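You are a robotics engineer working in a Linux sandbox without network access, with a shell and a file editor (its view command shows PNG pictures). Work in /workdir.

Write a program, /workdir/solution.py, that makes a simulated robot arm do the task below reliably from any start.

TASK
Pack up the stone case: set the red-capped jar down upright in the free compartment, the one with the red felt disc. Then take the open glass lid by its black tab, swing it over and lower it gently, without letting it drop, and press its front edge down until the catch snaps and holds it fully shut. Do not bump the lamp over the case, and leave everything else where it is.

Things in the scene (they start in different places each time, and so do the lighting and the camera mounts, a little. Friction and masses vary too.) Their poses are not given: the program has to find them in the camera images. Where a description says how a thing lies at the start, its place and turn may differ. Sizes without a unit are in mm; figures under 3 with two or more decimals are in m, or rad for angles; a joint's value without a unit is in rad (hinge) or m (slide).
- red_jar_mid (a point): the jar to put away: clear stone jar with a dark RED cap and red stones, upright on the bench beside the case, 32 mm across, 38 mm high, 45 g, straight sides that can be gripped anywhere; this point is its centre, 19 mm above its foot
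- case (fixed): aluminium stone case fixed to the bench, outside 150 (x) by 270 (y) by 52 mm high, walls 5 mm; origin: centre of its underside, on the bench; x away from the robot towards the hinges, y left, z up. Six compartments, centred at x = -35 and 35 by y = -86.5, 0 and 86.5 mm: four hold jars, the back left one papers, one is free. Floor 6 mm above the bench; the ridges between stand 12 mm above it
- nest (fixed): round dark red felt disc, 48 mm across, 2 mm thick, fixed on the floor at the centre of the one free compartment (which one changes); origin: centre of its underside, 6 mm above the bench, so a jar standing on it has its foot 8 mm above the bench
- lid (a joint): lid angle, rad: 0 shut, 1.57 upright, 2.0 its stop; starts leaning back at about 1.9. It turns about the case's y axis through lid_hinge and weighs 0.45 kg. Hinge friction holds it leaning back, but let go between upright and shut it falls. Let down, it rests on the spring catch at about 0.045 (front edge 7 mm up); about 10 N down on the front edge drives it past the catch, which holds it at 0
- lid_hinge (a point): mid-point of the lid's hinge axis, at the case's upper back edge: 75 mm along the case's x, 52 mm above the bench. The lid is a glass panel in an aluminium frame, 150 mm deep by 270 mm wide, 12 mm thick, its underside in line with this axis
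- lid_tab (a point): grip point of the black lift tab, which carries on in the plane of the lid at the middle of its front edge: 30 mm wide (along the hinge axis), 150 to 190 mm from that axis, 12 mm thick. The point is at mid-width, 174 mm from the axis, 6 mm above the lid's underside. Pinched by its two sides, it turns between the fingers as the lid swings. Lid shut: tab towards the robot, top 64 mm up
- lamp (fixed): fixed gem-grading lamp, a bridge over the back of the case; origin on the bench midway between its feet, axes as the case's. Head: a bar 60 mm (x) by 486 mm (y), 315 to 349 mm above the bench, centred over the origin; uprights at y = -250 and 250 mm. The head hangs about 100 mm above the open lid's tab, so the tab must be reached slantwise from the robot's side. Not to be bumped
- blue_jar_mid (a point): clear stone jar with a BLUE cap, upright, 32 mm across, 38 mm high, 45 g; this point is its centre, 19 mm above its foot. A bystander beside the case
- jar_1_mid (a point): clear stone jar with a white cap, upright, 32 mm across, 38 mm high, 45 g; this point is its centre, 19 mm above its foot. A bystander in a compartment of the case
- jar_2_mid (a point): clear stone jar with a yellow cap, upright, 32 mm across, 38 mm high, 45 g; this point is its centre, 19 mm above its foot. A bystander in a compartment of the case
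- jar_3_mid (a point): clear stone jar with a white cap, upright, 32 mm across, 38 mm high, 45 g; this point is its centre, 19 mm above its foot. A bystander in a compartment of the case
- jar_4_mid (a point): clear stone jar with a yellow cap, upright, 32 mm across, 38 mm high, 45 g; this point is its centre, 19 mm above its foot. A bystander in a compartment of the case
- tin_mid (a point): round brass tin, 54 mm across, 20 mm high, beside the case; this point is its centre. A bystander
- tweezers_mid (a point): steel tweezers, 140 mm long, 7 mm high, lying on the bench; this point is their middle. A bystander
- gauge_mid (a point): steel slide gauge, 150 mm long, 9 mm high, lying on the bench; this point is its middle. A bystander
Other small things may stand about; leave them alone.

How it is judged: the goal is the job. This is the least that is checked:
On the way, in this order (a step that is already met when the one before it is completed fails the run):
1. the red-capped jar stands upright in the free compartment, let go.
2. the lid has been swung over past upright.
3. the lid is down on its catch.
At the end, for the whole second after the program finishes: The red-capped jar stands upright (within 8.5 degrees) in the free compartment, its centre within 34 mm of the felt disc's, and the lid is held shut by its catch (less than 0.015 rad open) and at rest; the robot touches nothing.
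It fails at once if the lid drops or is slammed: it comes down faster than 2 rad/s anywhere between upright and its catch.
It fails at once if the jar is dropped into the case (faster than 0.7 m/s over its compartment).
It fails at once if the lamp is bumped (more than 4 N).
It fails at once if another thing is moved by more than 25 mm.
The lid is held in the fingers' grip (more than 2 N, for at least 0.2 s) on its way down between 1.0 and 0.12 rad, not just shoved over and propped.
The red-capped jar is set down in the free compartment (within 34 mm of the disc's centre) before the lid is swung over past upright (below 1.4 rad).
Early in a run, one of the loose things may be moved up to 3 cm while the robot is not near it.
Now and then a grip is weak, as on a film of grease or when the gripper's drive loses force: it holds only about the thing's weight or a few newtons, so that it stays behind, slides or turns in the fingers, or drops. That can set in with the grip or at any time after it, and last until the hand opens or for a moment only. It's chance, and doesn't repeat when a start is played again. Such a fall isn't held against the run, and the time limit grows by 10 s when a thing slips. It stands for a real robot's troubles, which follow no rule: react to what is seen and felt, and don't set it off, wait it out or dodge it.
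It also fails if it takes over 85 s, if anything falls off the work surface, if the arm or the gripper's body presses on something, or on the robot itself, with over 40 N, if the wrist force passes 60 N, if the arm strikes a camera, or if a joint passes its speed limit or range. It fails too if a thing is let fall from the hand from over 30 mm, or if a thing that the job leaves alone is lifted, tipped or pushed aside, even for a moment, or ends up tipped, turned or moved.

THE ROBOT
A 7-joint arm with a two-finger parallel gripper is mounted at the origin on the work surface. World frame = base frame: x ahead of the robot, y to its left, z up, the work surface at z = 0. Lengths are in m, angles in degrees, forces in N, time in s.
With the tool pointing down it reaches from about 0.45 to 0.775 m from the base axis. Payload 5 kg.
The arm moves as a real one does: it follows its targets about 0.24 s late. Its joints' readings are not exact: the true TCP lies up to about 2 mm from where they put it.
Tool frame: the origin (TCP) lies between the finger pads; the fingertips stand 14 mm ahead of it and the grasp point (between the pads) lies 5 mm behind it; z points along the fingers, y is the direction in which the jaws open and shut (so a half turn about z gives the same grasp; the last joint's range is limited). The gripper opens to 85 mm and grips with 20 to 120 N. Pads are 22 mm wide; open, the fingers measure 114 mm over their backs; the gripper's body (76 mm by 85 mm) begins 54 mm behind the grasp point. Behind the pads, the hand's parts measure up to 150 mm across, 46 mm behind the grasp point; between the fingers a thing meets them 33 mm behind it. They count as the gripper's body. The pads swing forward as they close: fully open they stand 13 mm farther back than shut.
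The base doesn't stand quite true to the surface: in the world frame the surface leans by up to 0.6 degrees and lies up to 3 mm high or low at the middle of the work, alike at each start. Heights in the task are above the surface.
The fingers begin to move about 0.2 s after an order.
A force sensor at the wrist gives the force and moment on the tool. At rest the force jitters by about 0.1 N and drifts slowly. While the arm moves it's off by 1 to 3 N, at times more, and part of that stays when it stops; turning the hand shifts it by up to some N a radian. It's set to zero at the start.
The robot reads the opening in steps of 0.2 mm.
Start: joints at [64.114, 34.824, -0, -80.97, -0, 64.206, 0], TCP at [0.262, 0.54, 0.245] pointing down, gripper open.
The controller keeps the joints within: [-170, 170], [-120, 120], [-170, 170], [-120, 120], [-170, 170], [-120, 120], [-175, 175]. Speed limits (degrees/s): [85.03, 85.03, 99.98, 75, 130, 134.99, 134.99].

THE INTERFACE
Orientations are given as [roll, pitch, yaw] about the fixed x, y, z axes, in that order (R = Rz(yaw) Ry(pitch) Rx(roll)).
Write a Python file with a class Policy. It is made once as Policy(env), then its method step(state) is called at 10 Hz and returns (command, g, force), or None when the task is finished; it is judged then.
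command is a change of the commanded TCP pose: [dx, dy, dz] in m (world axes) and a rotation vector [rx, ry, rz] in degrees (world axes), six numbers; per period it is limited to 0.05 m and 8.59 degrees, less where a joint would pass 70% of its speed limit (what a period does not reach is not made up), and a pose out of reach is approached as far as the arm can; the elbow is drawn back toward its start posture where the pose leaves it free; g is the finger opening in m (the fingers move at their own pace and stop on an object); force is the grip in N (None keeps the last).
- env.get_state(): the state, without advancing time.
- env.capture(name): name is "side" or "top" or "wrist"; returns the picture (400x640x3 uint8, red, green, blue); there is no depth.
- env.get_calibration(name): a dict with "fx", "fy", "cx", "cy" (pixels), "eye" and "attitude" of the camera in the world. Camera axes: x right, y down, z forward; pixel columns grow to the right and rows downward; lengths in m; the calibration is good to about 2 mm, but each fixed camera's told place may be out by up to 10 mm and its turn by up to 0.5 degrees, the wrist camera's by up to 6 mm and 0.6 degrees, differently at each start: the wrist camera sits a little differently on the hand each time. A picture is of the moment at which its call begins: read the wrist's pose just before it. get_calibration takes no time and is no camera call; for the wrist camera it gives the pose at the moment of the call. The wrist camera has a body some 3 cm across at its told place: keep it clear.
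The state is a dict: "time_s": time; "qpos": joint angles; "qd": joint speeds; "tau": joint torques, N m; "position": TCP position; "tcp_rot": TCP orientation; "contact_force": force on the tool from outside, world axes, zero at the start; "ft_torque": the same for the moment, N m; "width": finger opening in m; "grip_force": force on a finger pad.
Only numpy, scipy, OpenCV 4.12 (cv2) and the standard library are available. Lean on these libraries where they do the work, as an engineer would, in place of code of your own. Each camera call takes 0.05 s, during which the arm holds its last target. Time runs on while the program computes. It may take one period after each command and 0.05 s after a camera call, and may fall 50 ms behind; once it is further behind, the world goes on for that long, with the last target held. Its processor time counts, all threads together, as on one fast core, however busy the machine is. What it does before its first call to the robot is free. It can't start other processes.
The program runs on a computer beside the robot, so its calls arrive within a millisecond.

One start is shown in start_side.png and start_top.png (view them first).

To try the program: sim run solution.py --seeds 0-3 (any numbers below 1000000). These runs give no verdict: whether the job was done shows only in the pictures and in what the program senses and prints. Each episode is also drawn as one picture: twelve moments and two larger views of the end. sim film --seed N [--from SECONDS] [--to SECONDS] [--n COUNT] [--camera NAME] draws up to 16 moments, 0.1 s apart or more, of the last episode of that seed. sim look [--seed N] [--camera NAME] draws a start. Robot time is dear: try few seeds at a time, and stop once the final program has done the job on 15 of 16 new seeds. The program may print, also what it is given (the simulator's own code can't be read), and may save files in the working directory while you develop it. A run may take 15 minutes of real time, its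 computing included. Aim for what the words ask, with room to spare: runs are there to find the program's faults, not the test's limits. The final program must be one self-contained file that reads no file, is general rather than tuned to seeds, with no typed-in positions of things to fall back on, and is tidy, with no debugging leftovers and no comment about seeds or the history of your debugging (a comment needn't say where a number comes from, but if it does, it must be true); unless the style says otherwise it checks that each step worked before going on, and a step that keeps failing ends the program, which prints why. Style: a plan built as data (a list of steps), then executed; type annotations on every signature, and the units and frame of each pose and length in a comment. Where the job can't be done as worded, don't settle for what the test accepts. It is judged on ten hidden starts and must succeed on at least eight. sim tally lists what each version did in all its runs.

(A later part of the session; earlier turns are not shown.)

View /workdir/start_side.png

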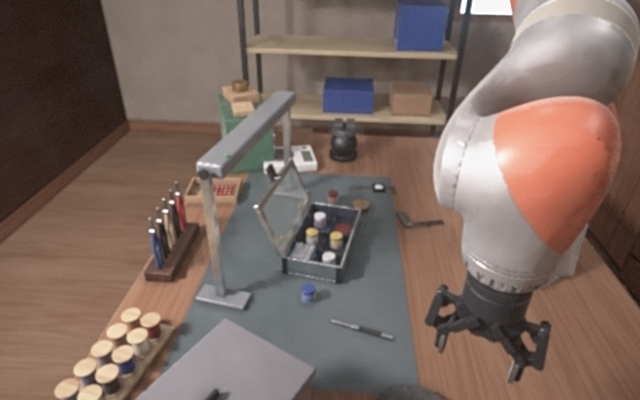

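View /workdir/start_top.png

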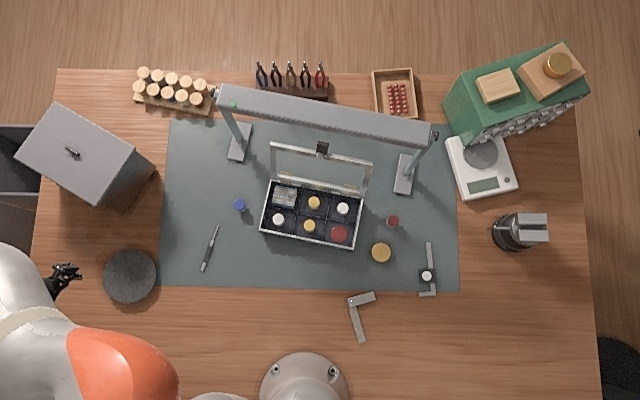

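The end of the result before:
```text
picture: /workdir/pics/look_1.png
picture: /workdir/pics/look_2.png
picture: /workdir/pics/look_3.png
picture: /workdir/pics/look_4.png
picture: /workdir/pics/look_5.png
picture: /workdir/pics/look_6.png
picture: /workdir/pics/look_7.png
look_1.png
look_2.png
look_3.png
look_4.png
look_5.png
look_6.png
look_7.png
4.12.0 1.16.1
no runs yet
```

```bash
cd /workdir; cat > mont.py <<'E'
import sys,cv2,numpy as np
out=sys.argv[1]; n=int(sys.argv[2]); ims=[cv2.imread(f) for f in sys.argv[3:]]
while len(ims)%n: ims.append(np.zeros_like(ims[0]))
cv2.imwrite(out,np.vstack([np.hstack(ims[i:i+n]) for i in range(0,len(ims),n)]))
E
python3 mont.py m.png 2 pics/look_[1-6].png; python3 -c "
import cv2;print(cv2.imread('pics/look_1.png').shape)"
```

View /workdir/m.png

View /workdir/pics/look_7.png

```text
(400, 640, 3)
```

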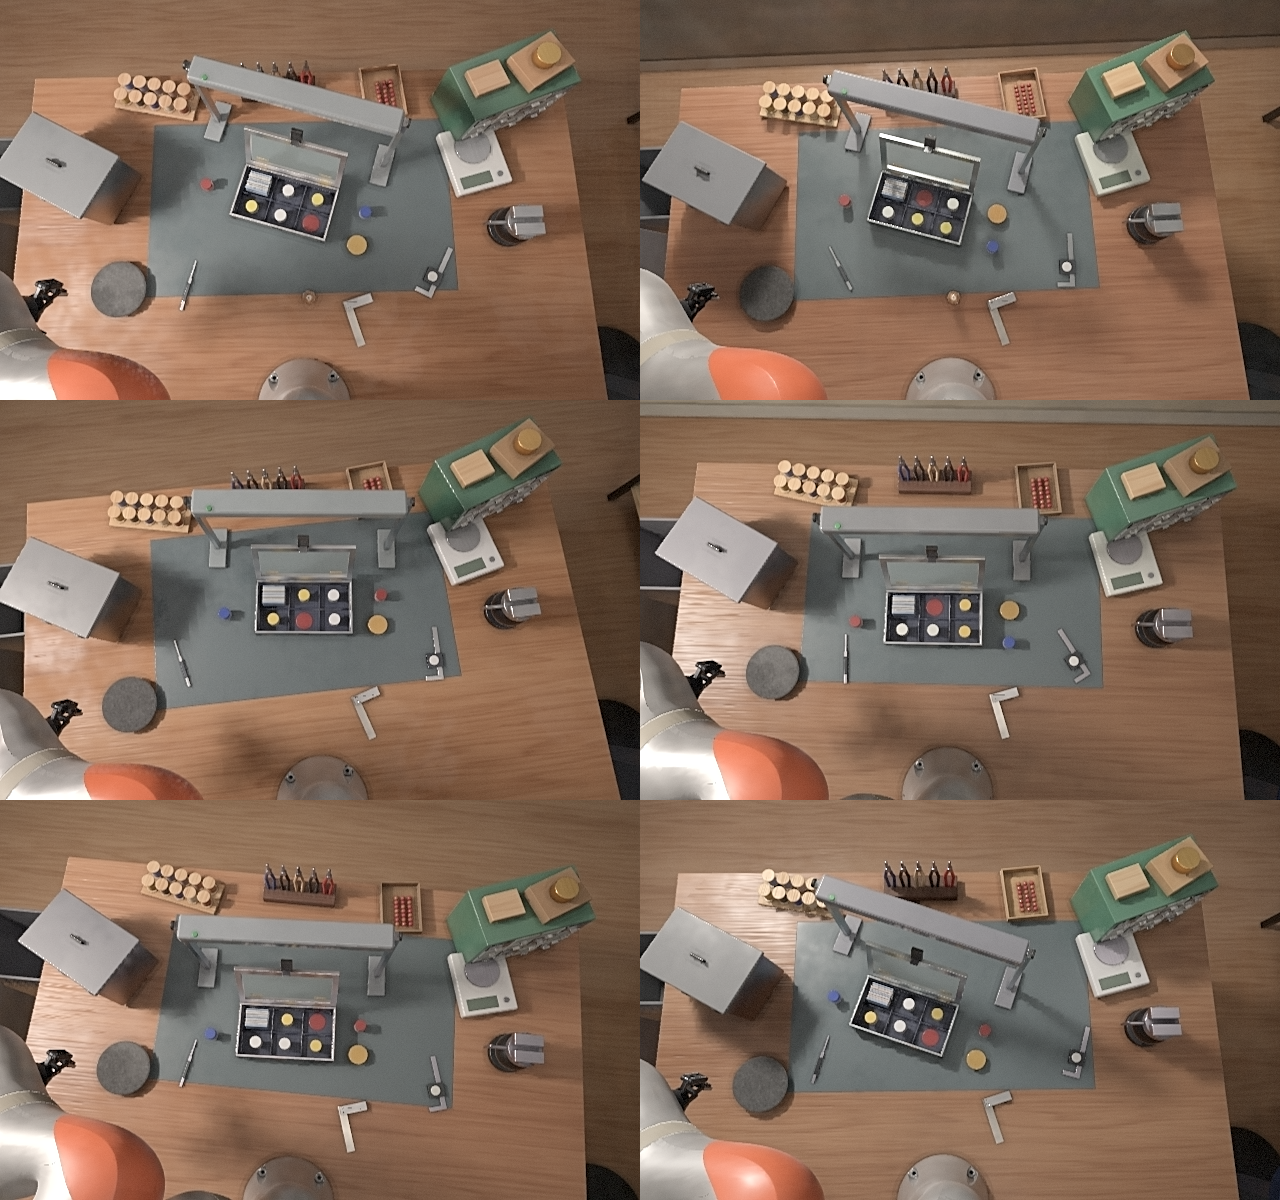

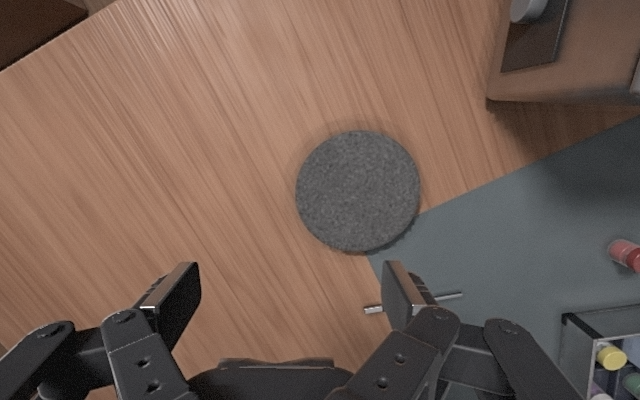

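```bash
cd /workdir; mkdir -p d; cat > probe.py <<'E'
import numpy as np, cv2, pickle,time
class Policy:
    def __init__(s,env):
        s.env=env
    def step(s,st):
        print(st)
        d={}
        for n in ['top','side','wrist']:
            c=s.env.get_calibration(n); print(n,c); d[n]=(s.env.capture(n),c)
        pickle.dump(d,open('d/probe_%d.pkl'%int(time.time()*1000),'wb'))
        return None
E
sim run probe.py --seeds 0-1; ls d pics
```

```text
seed 0: ran (1.45 s)
  peaks (forces smoothed over 0.04 s; joint_speed as a share of its limit): {'wrist_N': 0.02, 'joint_speed': 0.0}
  printed:
    {'time_s': 0.0, 'qpos': array([ 6.41135971e+01,  3.48241697e+01,  7.29131967e-04, -8.09702302e+01,
           -7.95177098e-06,  6.42046672e+01,  7.20423099e-04]), 'qd': array([-0.06109344, -0.02307235, -0.03295866, -0.00993587,  0.02848597,
            0.05894487,  0.01567662]), 'tau': array([ 8.79487152e-02, -5.85803066e+01, -5.00499057e-01,  2.38097272e+01,
           -6.39967060e-01,  2.46537300e-02,  1.07936515e-02]), 'position': array([0.26194415, 0.53979483, 0.24532428]), 'tcp_rot': array([-1.79999591e+02, -9.32826310e-04,  6.41134787e+01]), 'contact_force': array([0., 0., 0.]), 'ft_torque': array([-0.00238163, -0.00154053, -0.00358236]), 'grip_force': 0.0, 'width': 0.085426}
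    top {'fx': 448.8667534082872, 'fy': 448.8667534082872, 'cx': 312.3977530612572, 'cy': 198.94944147979842, 'eye': array([ 0.30113092, -0.03663843,  1.26100849]), 'attitude': array([-168.38584776,    0.43762756,  -91.67664873])}
    side {'fx': 437.6425052773447, 'fy': 437.6425052773447, 'cx': 320.23876995996835, 'cy': 194.20472665782856, 'eye': array([0.43618231, 0.95187539, 0.71383356]), 'attitude': array([-120.39278238,   -0.87162144, -173.98394861])}
    wrist {'fx': 303.0609195477446, 'fy': 303.0609195477446, 'cx': 312.9317955476885, 'cy': 202.25143836863919, 'eye': array([0.30490561, 0.59828553, 0.37292981]), 'attitude': array([ 1.63840186e+02,  5.40338700e-03, -2.58477188e+01])}
seed 1: ran (1.45 s)
  peaks (forces smoothed over 0.04 s; joint_speed as a share of its limit): {'wrist_N': 0.02, 'joint_speed': 0.0}
  printed:
    {'time_s': 0.0, 'qpos': array([ 6.41140613e+01,  3.48245952e+01,  8.17105291e-05, -8.09706923e+01,
            1.23189819e-04,  6.42058952e+01, -1.97177633e-04]), 'qd': array([-0.05321959, -0.00307559,  0.06977101,  0.03664544,  0.03524493,
            0.01807344,  0.03110293]), 'tau': array([ 8.95204143e-02, -5.85686116e+01, -4.94876876e-01,  2.38236487e+01,
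           -6.29549362e-01,  2.91454039e-02,  1.06105403e-02]), 'position': array([0.26194026, 0.53978486, 0.24531692]), 'tcp_rot': array([-1.79999842e+02,  1.18265654e-03,  6.41142720e+01]), 'contact_force': array([0., 0., 0.]), 'ft_torque': array([ 0.0035351 , -0.00808816,  0.00239296]), 'grip_force': 0.0, 'width': 0.085426}
    top {'fx': 448.8667534082872, 'fy': 448.8667534082872, 'cx': 312.3977530612572, 'cy': 198.94944147979842, 'eye': array([ 0.27860065, -0.02464554,  1.27885515]), 'attitude': array([-167.92216205,    0.98488784,  -92.34166588])}
    side {'fx': 437.6425052773447, 'fy': 437.6425052773447, 'cx': 320.23876995996835, 'cy': 194.20472665782856, 'eye': array([0.43579612, 0.96571361, 0.72880067]), 'attitude': array([-120.75674251,    1.28516622, -175.54697824])}
    wrist {'fx': 303.0609195477446, 'fy': 303.0609195477446, 'cx': 312.9317955476885, 'cy': 202.25143836863919, 'eye': array([0.30490056, 0.59828856, 0.37292716]), 'attitude': array([ 1.63840186e+02,  5.40338700e-03, -2.58477188e+01])}
2 run
d:
probe_1799215002762.pkl
probe_1799215002771.pkl

pics:
look_1.png
look_2.png
look_3.png
look_4.png
look_5.png
look_6.png
look_7.png
```

```bash
cd /workdir; cat > t1.py <<'E'
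import pickle,glob,numpy as np,cv2
from scipy.spatial.transform import Rotation as Ro
for i,f in enumerate(sorted(glob.glob('d/probe*'))):
    d=pickle.load(open(f,'rb'))
    im,c=d['top'];R=Ro.from_euler('xyz',c['attitude'],degrees=True).as_matrix()
    # ortho at z=0.052, 1mm/px
    xs=np.arange(0.95,0.3,-0.0007);ys=np.arange(0.4,-0.4,-0.0007)
    X,Y=np.meshgrid(xs,ys,indexing='ij');P=(np.stack([X,Y,X*0+0.052],-1)-c['eye'])@R
    o=cv2.remap(im,(P[...,0]/P[...,2]*c['fx']+c['cx']).astype('f4'),(P[...,1]/P[...,2]*c['fy']+c['cy']).astype('f4'),cv2.INTER_CUBIC)[...,::-1].copy()
    for x in np.arange(0.4,0.9,0.1): cv2.putText(o,'-%.1f'%x,(0,int((0.95-x)/0.0007)+4),0,0.5,(0,255,0))
    cv2.imwrite('o%d.png'%i,o)
E
python3 t1.py
```

View /workdir/o0.png

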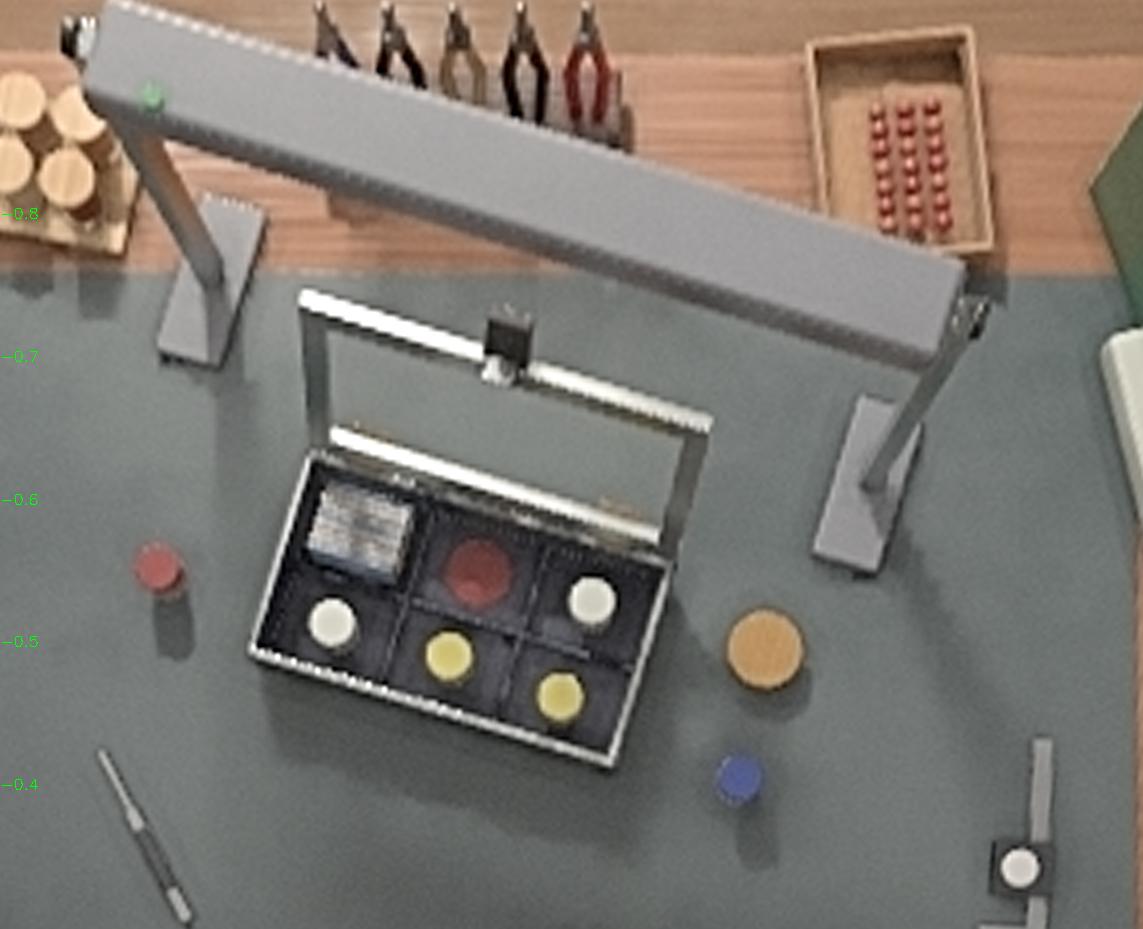

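```bash
cd /workdir; cat > probe2.py <<'E'
import numpy as np, cv2, pickle,time
from scipy.spatial.transform import Rotation as Ro
np.set_printoptions(precision=3,suppress=True,linewidth=200)
def rz(a): return Ro.from_euler('z',a).as_matrix()
def hand(yaw,tilt): return rz(yaw)@Ro.from_euler('y',-np.radians(tilt)).as_matrix()@np.diag([1.,-1,-1])
def coarse(im,c):
    R=Ro.from_euler('xyz',c['attitude'],degrees=True).as_matrix();s=0.002
    xs=np.arange(0.25,0.9,s);ys=np.arange(-0.42,0.42,s)
    X,Y=np.meshgrid(xs,ys,indexing='ij');P=(np.stack([X,Y,X*0+0.052],-1)-c['eye'])@R
    o=cv2.remap(im,(P[...,0]/P[...,2]*c['fx']+c['cx']).astype('f4'),(P[...,1]/P[...,2]*c['fy']+c['cy']).astype('f4'),cv2.INTER_LINEAR)
    g=np.log(o.mean(2)+10).astype('f4');best=(-9,)
    U,V=np.meshgrid(np.arange(-62,63)*s,np.arange(-80,81)*s,indexing='ij')
    for a in np.radians(np.arange(-36,37,1.5)):
        x=U*np.cos(a)+V*np.sin(a);y=-U*np.sin(a)+V*np.cos(a)
        d=np.maximum(abs(x)-.075,abs(y)-.135)
        rim=((d<0)&(d>-.005))*1.;ins=((d<-.007)&(d>-.016))*1.
        k=(rim/rim.sum()-ins/ins.sum()).astype('f4')
        r=cv2.filter2D(g,-1,k);i=np.unravel_index(r.argmax(),r.shape)
        if r[i]>best[0]:best=(r[i],xs[i[0]],ys[i[1]],a)
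    return best
class Policy:
    def __init__(s,env):
        s.env=env;s.gen=s.run();s.shots=[];s.log=[];s.g=0.085
    def step(s,st):
        s.st=st;s.log.append(st);return next(s.gen,None)
    def pose(s): return s.st['position'].copy(),Ro.from_euler('xyz',s.st['tcp_rot'],degrees=True).as_matrix()
    def shot(s,n):
        st=s.env.get_state();c=s.env.get_calibration(n);s.shots.append((n,s.env.capture(n),c,st));return s.shots[-1]
    def move(s,p,R,v=0.2,w=35):
        p0,R0=s.p,s.R;rv=Ro.from_matrix(R@R0.T).as_rotvec()
        n=int(np.ceil(15*max(np.linalg.norm(p-p0)/v,np.degrees(np.linalg.norm(rv))/w,0.2)));l=0
        for i in range(1,n+1):
            u=i/n;u=u*u*(3-2*u)
            yield (np.r_[(p-p0)*(u-l),np.degrees(rv)*(u-l)],s.g,None);l=u
        for i in range(6): yield (np.zeros(6),s.g,None)
        s.p,s.R=s.pose()
        print('t %.1f'%s.st['time_s'],'err',(s.p-p)*1e3,np.degrees(Ro.from_matrix(s.R@R.T).as_rotvec()),'q',s.st['qpos'].round(0),'F',s.st['contact_force'])
    def run(s):
        s.p,s.R=s.pose()
        _,im,c,_=s.shot('top');s.shot('side');s.shot('wrist')
        sc,x,y,a=coarse(im,c);print(sc,x,y,np.degrees(a))
        W=lambda *p:np.array([x,y,0])+rz(a)@np.array(p)
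        for p,yaw,t in [((-.06,.15,.22),45,5),((-.04,0,.2),0,12),((-.05,-.12,.2),-35,5),((-.04,0,.2),0,12),((.04,0,.26),0,40),((.07,0,.255),0,60)]:
            yield from s.move(W(*p),hand(a+np.radians(yaw),t),0.25,45)
            s.shot('wrist')
        s.shot('side');s.shot('top')
        pickle.dump((s.shots,s.log,(x,y,a)),open('d/v_%d_%d.pkl'%(x*1e3,y*1e3),'wb'))
E
sim run probe2.py --seeds 0-2; ls d pics
```

```text
seed 0: ran (13.89 s, 0.14 s of it while the program computed)
  peaks (forces smoothed over 0.04 s; joint_speed as a share of its limit): {'wrist_N': 0.68, 'joint_speed': 0.61}
  printed:
    1.0982652 0.5460000000000003 0.04400000000000043 -18.0
    t 3.5 err [-0.086  0.096 -0.006] [-0.003  0.003  0.012] q [ 26.  31.  -7. -93.   6.  52. -10.] F [ 0.672 -0.231  0.081]
    t 5.7 err [0.103 0.003 0.008] [0.    0.004 0.022] q [  23.   23.  -16. -110.    2.   37.   25.] F [ 1.379 -1.52   0.38 ]
    t 7.6 err [ 0.047  0.04  -0.014] [-0.011 -0.01   0.012] q [  13.   22.  -21. -111.    6.   45.   43.] F [ 1.117 -2.303 -0.066]
    t 9.4 err [-0.123 -0.29   0.005] [ 0.011  0.014 -0.094] q [  16.   23.   -8. -110.   -4.   37.   30.] F [ 1.058 -1.545  0.579]
    t 11.1 err [-0.066  0.149 -0.128] [-0.018  0.046  0.035] q [  41.   22.  -34. -116.  -34.   13.   61.] F [ 0.846 -1.486  0.81 ]
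    t 12.4 err [ 5.951  2.768 -2.565] [ 1.127  3.969 -0.565] q [  66.   47.  -67. -120.  -31.  -12.   78.] F [ 0.256 -1.054  1.297]
seed 1: ran (13.67 s, 0.12 s of it while the program computed)
  peaks (forces smoothed over 0.04 s; joint_speed as a share of its limit): {'wrist_N': 0.69, 'joint_speed': 0.63}
  printed:
    0.95627385 0.5260000000000002 0.07800000000000046 -16.5
    t 3.3 err [-0.088  0.116  0.006] [-0.     0.002  0.012] q [ 30.  30.  -7. -94.   5.  52.  -7.] F [-0.584  0.082 -0.109]
    t 5.5 err [ 0.127 -0.041  0.028] [-0.001  0.002  0.017] q [  28.   22.  -17. -112.    1.   37.   28.] F [-1.272  0.325  0.081]
    t 7.4 err [ 0.016  0.059 -0.04 ] [-0.009 -0.008  0.014] q [  19.   20.  -22. -114.    5.   44.   45.] F [-1.783  0.791 -0.032]
    t 9.2 err [-0.098 -0.296  0.01 ] [ 0.01   0.014 -0.091] q [  23.   21.  -11. -112.   -3.   37.   32.] F [-1.196  0.103 -0.016]
    t 10.9 err [-0.074  0.171 -0.124] [-0.017  0.044  0.036] q [  50.   21.  -38. -118.  -36.   14.   67.] F [-1.664  0.343 -0.53 ]
    t 12.2 err [17.163  6.999  1.455] [ 0.721  3.53  -0.778] q [  73.   49.  -70. -120.  -35.  -10.   86.] F [-1.692  0.257 -0.535]
seed 2: ran (14.1 s, 0.15 s of it while the program computed)
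  peaks (forces smoothed over 0.04 s; joint_speed as a share of its limit): {'wrist_N': 0.71, 'joint_speed': 0.37}
  printed:
    0.9213645 0.5380000000000003 -0.003999999999999615 -7.499999999999999
    t 3.7 err [-0.055  0.099  0.001] [-0.001  0.002  0.005] q [  21.   25.   -7. -102.    6.   49.  -26.] F [-0.021 -0.354  0.194]
    t 6.0 err [0.068 0.003 0.016] [-0.003  0.002  0.029] q [  16.   21.  -17. -113.    8.   35.    1.] F [-0.575 -0.173  0.081]
    t 7.8 err [ 0.042  0.033 -0.029] [-0.008 -0.013  0.008] q [   6.   24.  -23. -108.   10.   45.   21.] F [-0.734 -0.122 -0.006]
    t 9.7 err [-0.073 -0.32   0.009] [ 0.006  0.019 -0.092] q [   8.   21.   -8. -113.    2.   35.    7.] F [-0.357 -0.732  0.093]
    t 11.3 err [-0.109  0.184 -0.128] [-0.022  0.045  0.04 ] q [  19.   17.  -20. -119.   -9.    5.   19.] F [-0.644 -0.234  0.061]
    t 12.7 err [40.584  1.95   8.474] [ 0.031  1.443 -0.28 ] q [  32.   29.  -34. -120.   -3.  -22.   21.] F [-0.65  -0.456 -0.015]
seed 0 drawn, picture: /workdir/pics/film_5_0.png
seed 1 drawn, picture: /workdir/pics/film_5_1.png
seed 2 drawn, picture: /workdir/pics/film_5_2.png
3 run
d:
probe_1799215002762.pkl
probe_1799215002771.pkl
v_526_78.pkl
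v_538_-3.pkl
v_546_44.pkl

pics:
film_5_0.png
film_5_1.png
film_5_2.png
look_1.png
look_2.png
look_3.png
look_4.png
look_5.png
look_6.png
look_7.png
```

```bash
cd /workdir; cat > t2.py <<'E'
import pickle,sys,numpy as np,cv2
sh,_,_=pickle.load(open(sys.argv[1],'rb'))
ims=[s[1][...,::-1] for s in sh[3:]]
cv2.imwrite('m.png',np.vstack([np.hstack(ims[i:i+2]) for i in range(0,8,2)]))
E
python3 t2.py d/v_546_44.pkl
```

View /workdir/m.png

View /workdir/pics/film_5_0.png

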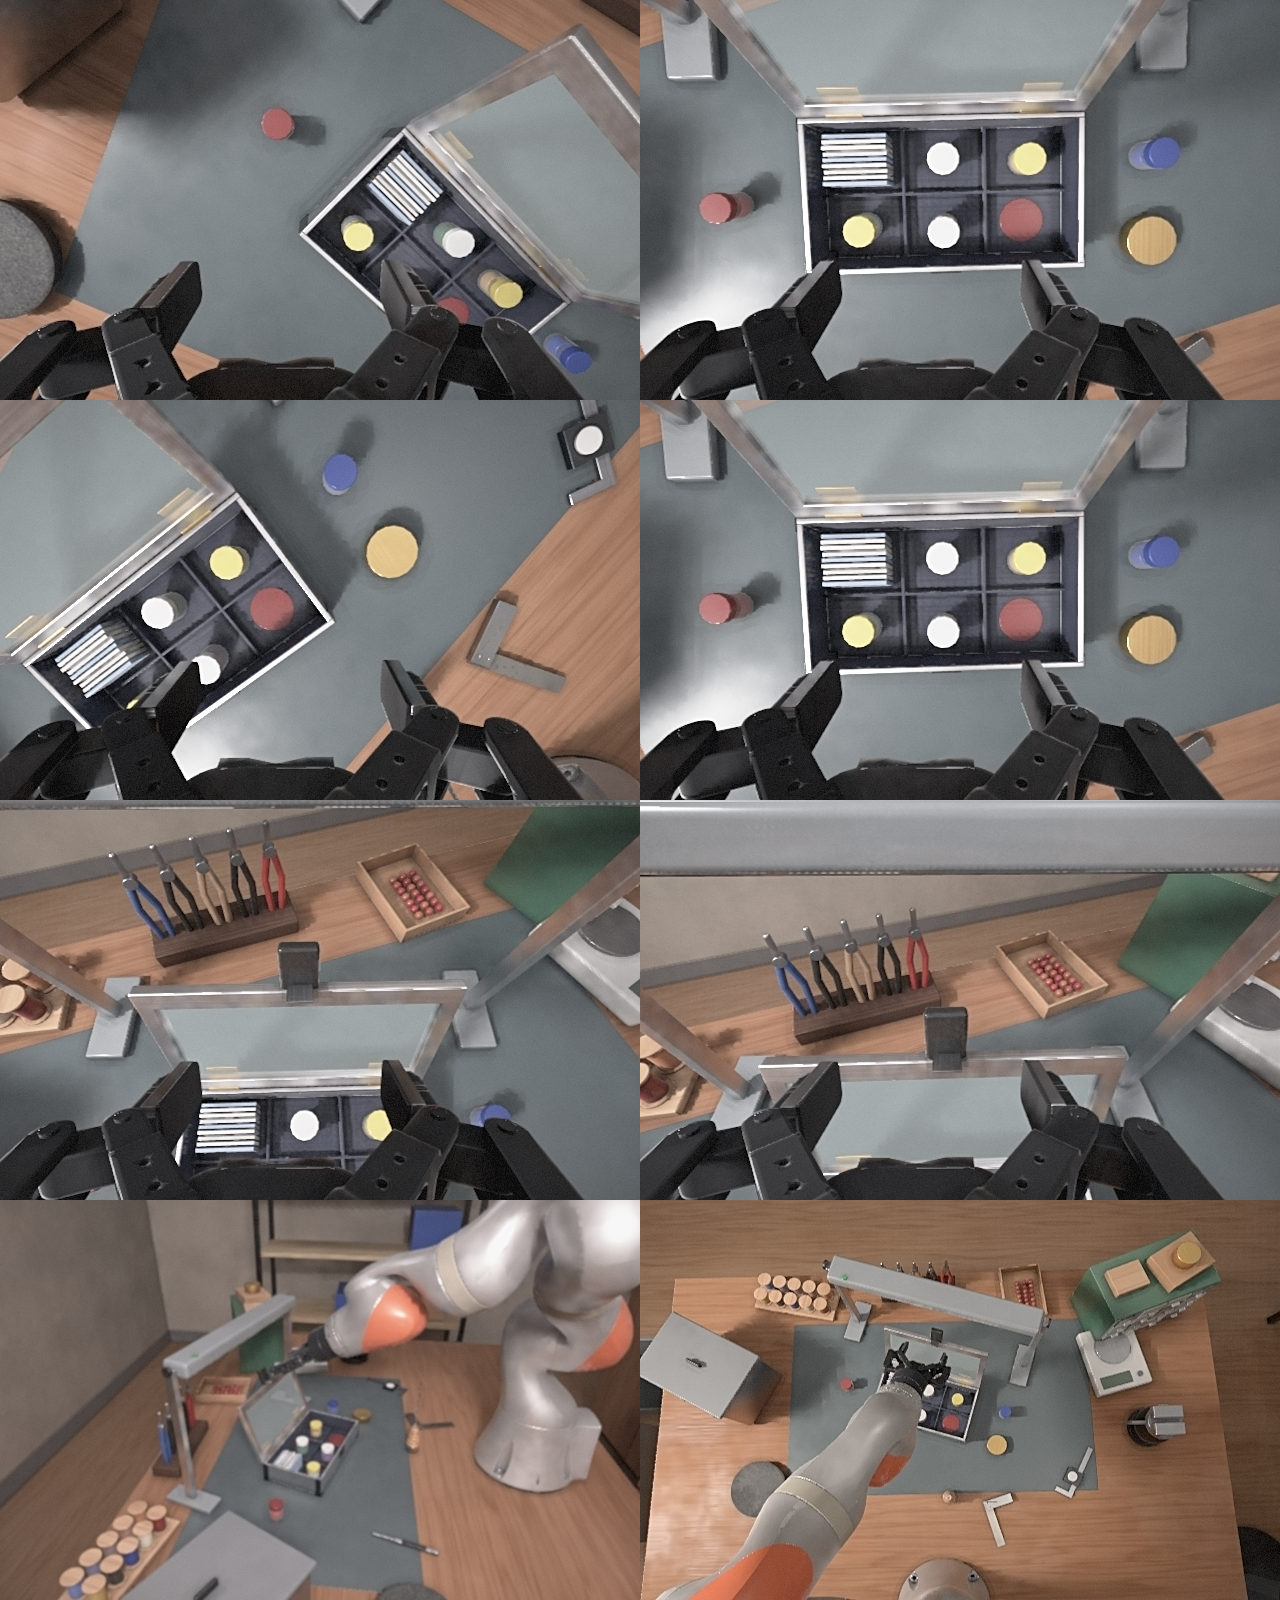

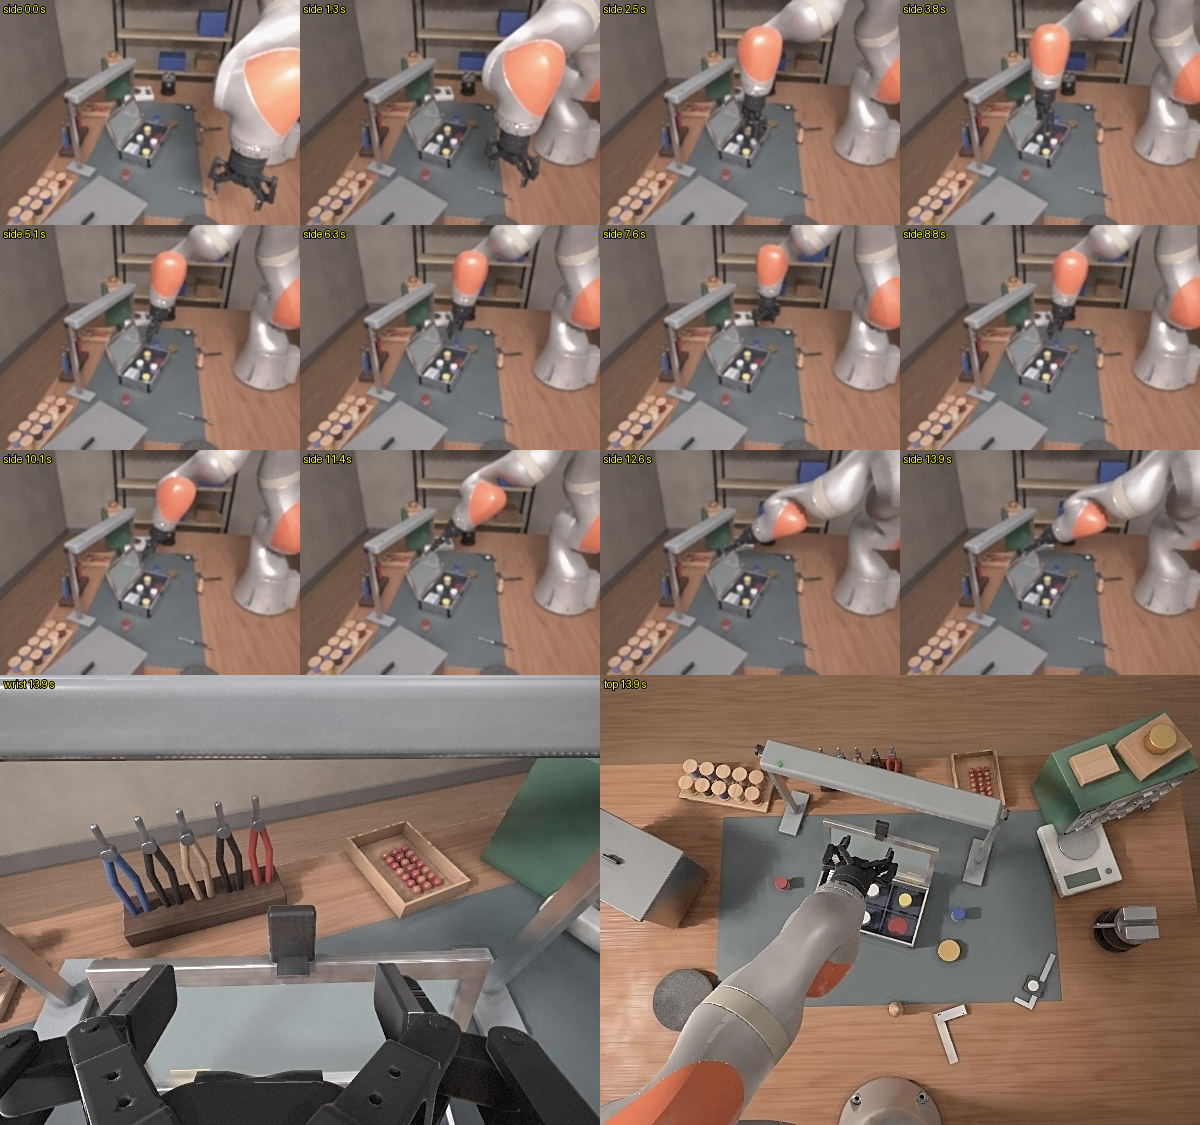

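```bash
cd /workdir; cat > t3.py <<'E'
import pickle,sys,numpy as np,cv2,glob
rows=[]
for f in sorted(glob.glob('d/v_*')):
    sh,_,_=pickle.load(open(f,'rb'))
    a=sh[4][1][70:290,130:480,::-1];b=sh[7][1][110:220,230:370,::-1]
    rows.append(np.hstack([cv2.resize(a,None,fx=2.5,fy=2.5,interpolation=cv2.INTER_CUBIC),cv2.resize(b,None,fx=5,fy=5,interpolation=cv2.INTER_CUBIC)]))
cv2.imwrite('m.png',np.vstack(rows))
E
python3 t3.py
```

View /workdir/m.png

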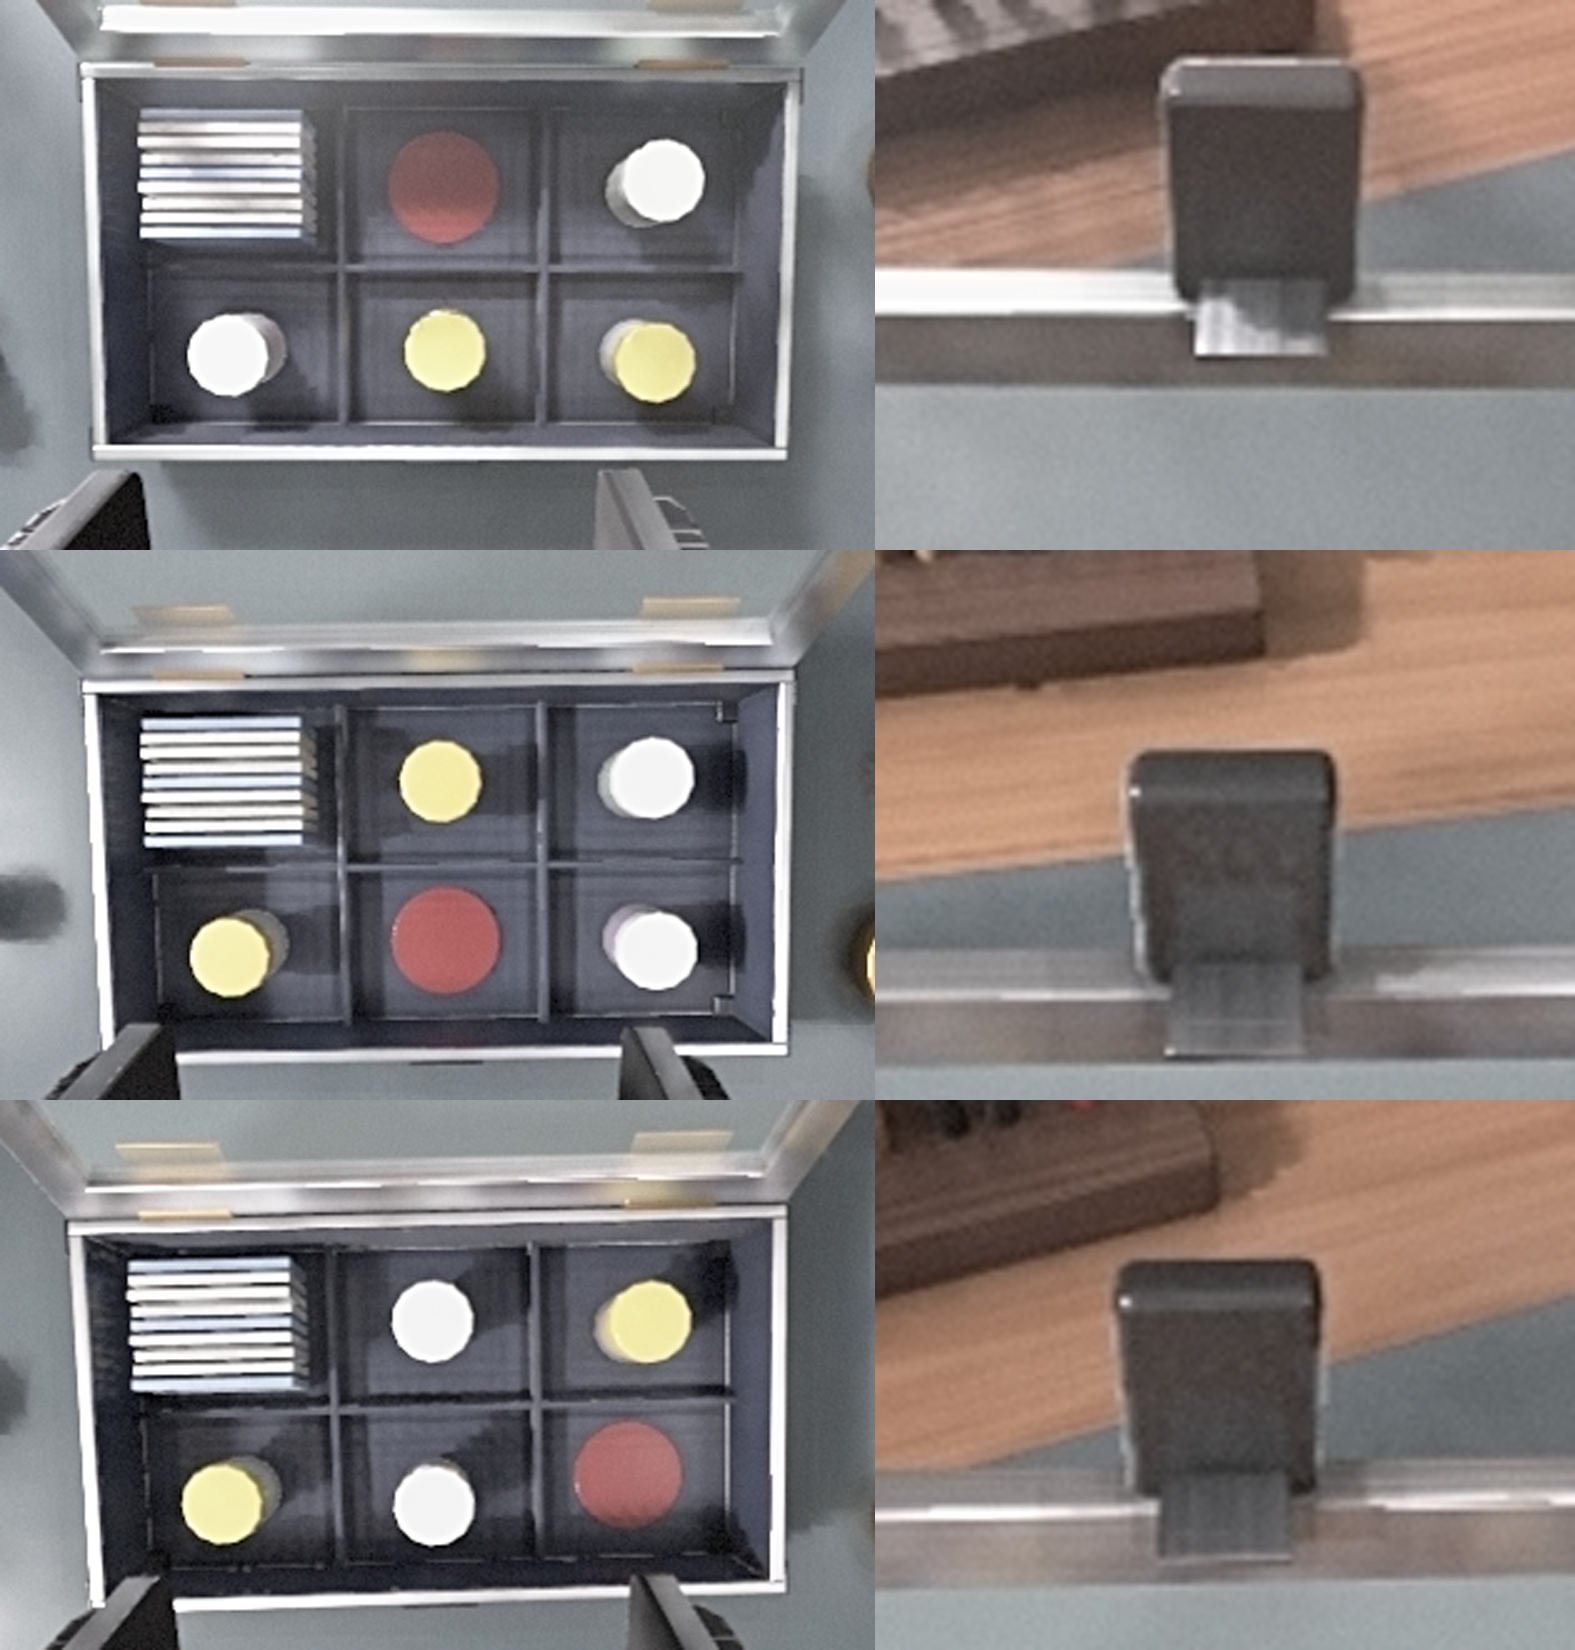

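```bash
cd /workdir; cat > t4.py <<'E'
import pickle,sys,numpy as np,cv2,glob,time
from scipy.spatial.transform import Rotation as Ro
from scipy.optimize import least_squares
from scipy.ndimage import map_coordinates
np.set_printoptions(precision=2,suppress=True,linewidth=200)
def rz(a): return Ro.from_euler('z',a).as_matrix()
def proj(c,P,m):
    R=Ro.from_euler('xyz',c['attitude'],degrees=True).as_matrix()
    q=((P-c['eye'])@R-m[:3])@Ro.from_rotvec(m[3:6]).as_matrix()
    n=q[...,:2]/q[...,2:];n=n*(1+m[6]*(n**2).sum(-1,keepdims=True))*(1+m[7])
    return n*[c['fx'],c['fy']]+[c['cx'],c['cy']]
def W(k,P): return k[:3]+P@(Ro.from_rotvec([k[4],k[5],0]).as_matrix()@rz(k[3])).T
def vis(uv):
    u,v=uv[...,0],uv[...,1]
    return (u>3)&(u<636)&(v>3)&((v<250)|((u>215)&(u<365)&(v<320))|((v<300)&((u<90)|(u>470))))
P=[];N=[]
for s in(-1,1):
    for y in np.linspace(-.12,.12,31):P.append([s*.07,y,.052]);N.append([s,0,0])
    for x in np.linspace(-.06,.06,16):P.append([x,s*.13,.052]);N.append([0,s,0])
P=np.array(P);N=np.array(N,float)
def samp(g,uv): return map_coordinates(g,[uv[...,1],uv[...,0]],order=1,mode='nearest')
def fit(views,k0,sig):
    x0=np.r_[k0,np.zeros(9)];x=x0.copy()
    for rng in(.02,.008,.003,.003):
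        obs=[]
        for im,c in views:
            g=im.mean(2);d=np.arange(-rng-.004,rng+.0041,.00025)
            uv=proj(c,W(x[:6],P[:,None]+N[:,None]*d[None,:,None]),x[6:14]);pr=samp(g,uv)
            if rng>.004:
                lg=np.log(pr+10);cs=np.cumsum(lg,1);w=14;e=(cs[:,2*w:]-2*cs[:,w:-w]+cs[:,:-2*w])/w
            else:
                w=3;cs=np.cumsum(pr,1);e=(cs[:,2*w:]-2*cs[:,w:-w]+cs[:,:-2*w])/w/80
            i=e.argmax(1);ar=np.arange(len(P));u=(uv[ar,i+w]+uv[ar,i+w+1])/2
            ok=vis(u)&(e[ar,i]>.35);t=uv[:,-1]-uv[:,0]
            T=np.cross(N,[0,0,1.]);tt=proj(c,W(x[:6],P+T*.002),x[6:14])-proj(c,W(x[:6],P),x[6:14]);n=np.c_[-tt[:,1],tt[:,0]];n/=np.linalg.norm(n,axis=1)[:,None]
            obs.append((c,ok,u[ok],n[ok]))
        def res(z,sp=False):
            x=x0+z*sig
            r=[((proj(c,W(x[:6],P[ok]+N[ok]*x[14]),x[6:14])-u)*n).sum(1) for c,ok,u,n in obs]
            return r if sp else np.r_[np.concatenate(r)/1.5,z]
        def loss(z):
            sc=.25;r=np.array([2*sc*(np.sqrt(1+z/sc)-1),(1+z/sc)**-.5,-.5/sc*(1+z/sc)**-1.5]);r[0,-15:]=z[-15:];r[1,-15:]=1;r[2,-15:]=0;return r
        o=least_squares(res,(x-x0)/sig,loss=loss,max_nfev=20);x=x0+o.x*sig
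    print([(len(r),round(float(np.median(abs(r))),2)) for r in res(o.x,True)])
    return x
sig=np.array([.02,.02,.003,.05,.007,.007,.003,.003,.003,.006,.006,.006,.05,1e-6,.001])
if __name__=='__main__':
  for f in sorted(glob.glob('d/v_*')):
    sh,_,k=pickle.load(open(f,'rb'));print(f,k)
    for sel in([3,4,5,7],[3,4,5],[3,6,7],[5,6,7],[4]):
        t=time.time();x=fit([(sh[i][1],sh[i][2]) for i in sel],np.r_[k[0],k[1],0,k[2],0,0],sig)
        print(sel,x[:3]*1e3,np.degrees(x[3:6]),'mount',x[6:9]*1e3,np.degrees(x[9:12]),'k1 %.3f bias %.2f'%(x[12],x[14]*1e3),'%.2fs'%(time.time()-t))
        if len(sel)==4:
            pickle.dump(x,open(f.replace('v_','x_'),'wb'))
E
python3 t4.py
```

```text
d/v_526_78.pkl (np.float64(0.5260000000000002), np.float64(0.07800000000000046), np.float64(-0.2879793265790644))
[(27, 0.14), (86, 0.24), (68, 0.14), (15, 0.16)]
[3, 4, 5, 7] [531.69  66.94  -2.31] [-16.67   0.15  -0.12] mount [ 1.91 -0.69  0.82] [ 0.13  0.11 -0.07] k1 -0.003 bias -0.52 0.83s
[(27, 0.17), (85, 0.25), (69, 0.18)]
[3, 4, 5] [531.99  66.91  -1.33] [-16.68   0.2   -0.12] mount [ 2.03 -1.05 -0.75] [ 0.08  0.08 -0.07] k1 -0.002 bias -0.35 0.58s
[(25, 0.14), (86, 0.17), (14, 0.12)]
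[3, 6, 7] [532.37  66.94  -2.09] [-16.64  -0.04  -0.06] mount [ 1.91 -1.26  0.45] [ 0.16  0.11 -0.1 ] k1 0.002 bias -0.52 0.46s
[(68, 0.17), (86, 0.19), (14, 0.14)]
[5, 6, 7] [530.59  67.45  -2.23] [-16.59  -0.08  -0.03] mount [1.99 0.03 0.62] [ 0.05  0.11 -0.11] k1 0.003 bias -0.55 0.59s
[(85, 0.24)]
[4] [531.1   70.43  -0.91] [-16.79  -0.05   0.02] mount [-0.13  0.22 -0.9 ] [-0.01 -0.05 -0.01] k1 -0.003 bias -0.41 0.19s
d/v_538_-3.pkl (np.float64(0.5380000000000003), np.float64(-0.003999999999999615), np.float64(-0.1308996938995747))
[(57, 0.16), (79, 0.31), (71, 0.18), (22, 0.19)]
[3, 4, 5, 7] [528.04  -7.21  -3.18] [-6.64  0.28 -0.07] mount [-0.86 -2.77 -2.56] [ 0.24 -0.16  0.08] k1 -0.006 bias 0.18 0.67s
[(57, 0.12), (79, 0.3), (71, 0.15)]
[3, 4, 5] [528.07  -7.22  -2.86] [-6.64  0.27 -0.07] mount [-0.82 -2.86 -3.07] [ 0.22 -0.16  0.08] k1 -0.005 bias 0.21 0.64s
[(57, 0.14), (79, 0.19), (21, 0.3)]
[3, 6, 7] [528.6   -7.14  -2.64] [-6.62  0.09 -0.09] mount [-0.66 -3.25 -2.75] [ 0.24 -0.17  0.04] k1 -0.003 bias 0.01 0.61s
[(71, 0.15), (79, 0.18), (21, 0.15)]
[5, 6, 7] [526.38  -7.15  -2.53] [-6.66 -0.05 -0.06] mount [-1.02 -1.73 -2.71] [ 0.12 -0.05  0.07] k1 -0.003 bias -0.03 0.65s
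[(79, 0.24)]
[4] [524.03  -8.08  -1.85] [-6.58  0.01 -0.03] mount [-0.13 -0.16 -1.87] [-0.   -0.01  0.01] k1 -0.029 bias -0.11 0.25s
d/v_546_44.pkl (np.float64(0.5460000000000003), np.float64(0.04400000000000043), np.float64(-0.3141592653589793))
[(53, 0.06), (78, 0.25), (69, 0.2), (21, 0.23)]
[3, 4, 5, 7] [539.41  44.71  -2.71] [-16.75   0.37  -0.15] mount [-3.   -1.88  0.82] [0.3  0.16 0.28] k1 -0.003 bias -0.08 0.92s
[(53, 0.09), (78, 0.24), (69, 0.05)]
[3, 4, 5] [539.72  44.59  -1.4 ] [-16.74   0.43  -0.17] mount [-2.75 -2.49 -1.35] [0.22 0.13 0.27] k1 -0.002 bias 0.14 0.67s
[(54, 0.11), (78, 0.21), (21, 0.31)]
[3, 6, 7] [540.93  44.76  -2.87] [-16.61   0.07  -0.09] mount [-1.69 -3.08  1.7 ] [ 0.33 -0.06  0.13] k1 -0.017 bias -0.17 0.66s
[(69, 0.1), (78, 0.16), (21, 0.24)]
[5, 6, 7] [538.13  45.94  -3.58] [-16.6    0.04  -0.05] mount [-2.35 -0.56  0.7 ] [ 0.26 -0.01  0.17] k1 0.009 bias 0.06 0.64s
[(78, 0.22)]
[4] [535.88  44.02  -0.97] [-16.51   0.04  -0.02] mount [-0.07 -0.15 -0.98] [0.01 0.02 0.02] k1 -0.015 bias 0.18 0.20s
```

```bash
cd /workdir; cat > t5.py <<'E'
from t4 import *
import itertools
def box(lo,hi):
    c=np.array(list(itertools.product(*zip(lo,hi))));return c,[(i,j) for i in range(8) for j in range(i) if bin(i^j).count('1')==1]
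def lid(P,a): # r,y,n
    return np.stack([.075-P[...,0]*np.cos(a)+P[...,2]*np.sin(a),P[...,1],.052+P[...,0]*np.sin(a)+P[...,2]*np.cos(a)],-1)
rows=[]
for f in sorted(glob.glob('d/v_*')):
    sh,_,k=pickle.load(open(f,'rb'));x=pickle.load(open(f.replace('v_','x_'),'rb'));row=[]
    for i in(7,8,0):
        im=np.ascontiguousarray(sh[i][1][...,::-1]);c=sh[i][2];m=x[6:14] if i else np.zeros(8);kk=x[:6] if i else np.r_[k[0],k[1],0,k[2],0,0]
        for (C,E),fn in[(box([.11,-.243,.315],[.17,.243,.349]),lambda p:p),(box([.15,-.015,0],[.19,.015,.012]),lambda p:lid(p,1.9)),(box([0,-.135,0],[.15,.135,.012]),lambda p:lid(p,1.9))]:
            uv=proj(c,W(kk,fn(C)),m)
            for a,b in E: cv2.line(im,tuple((uv[a]*16).astype(int)),tuple((uv[b]*16).astype(int)),(0,255,0),1,cv2.LINE_AA,4)
        row.append(im)
    rows.append(np.hstack(row))
cv2.imwrite('m.png',np.vstack(rows))
E
python3 t5.py
```

View /workdir/m.png

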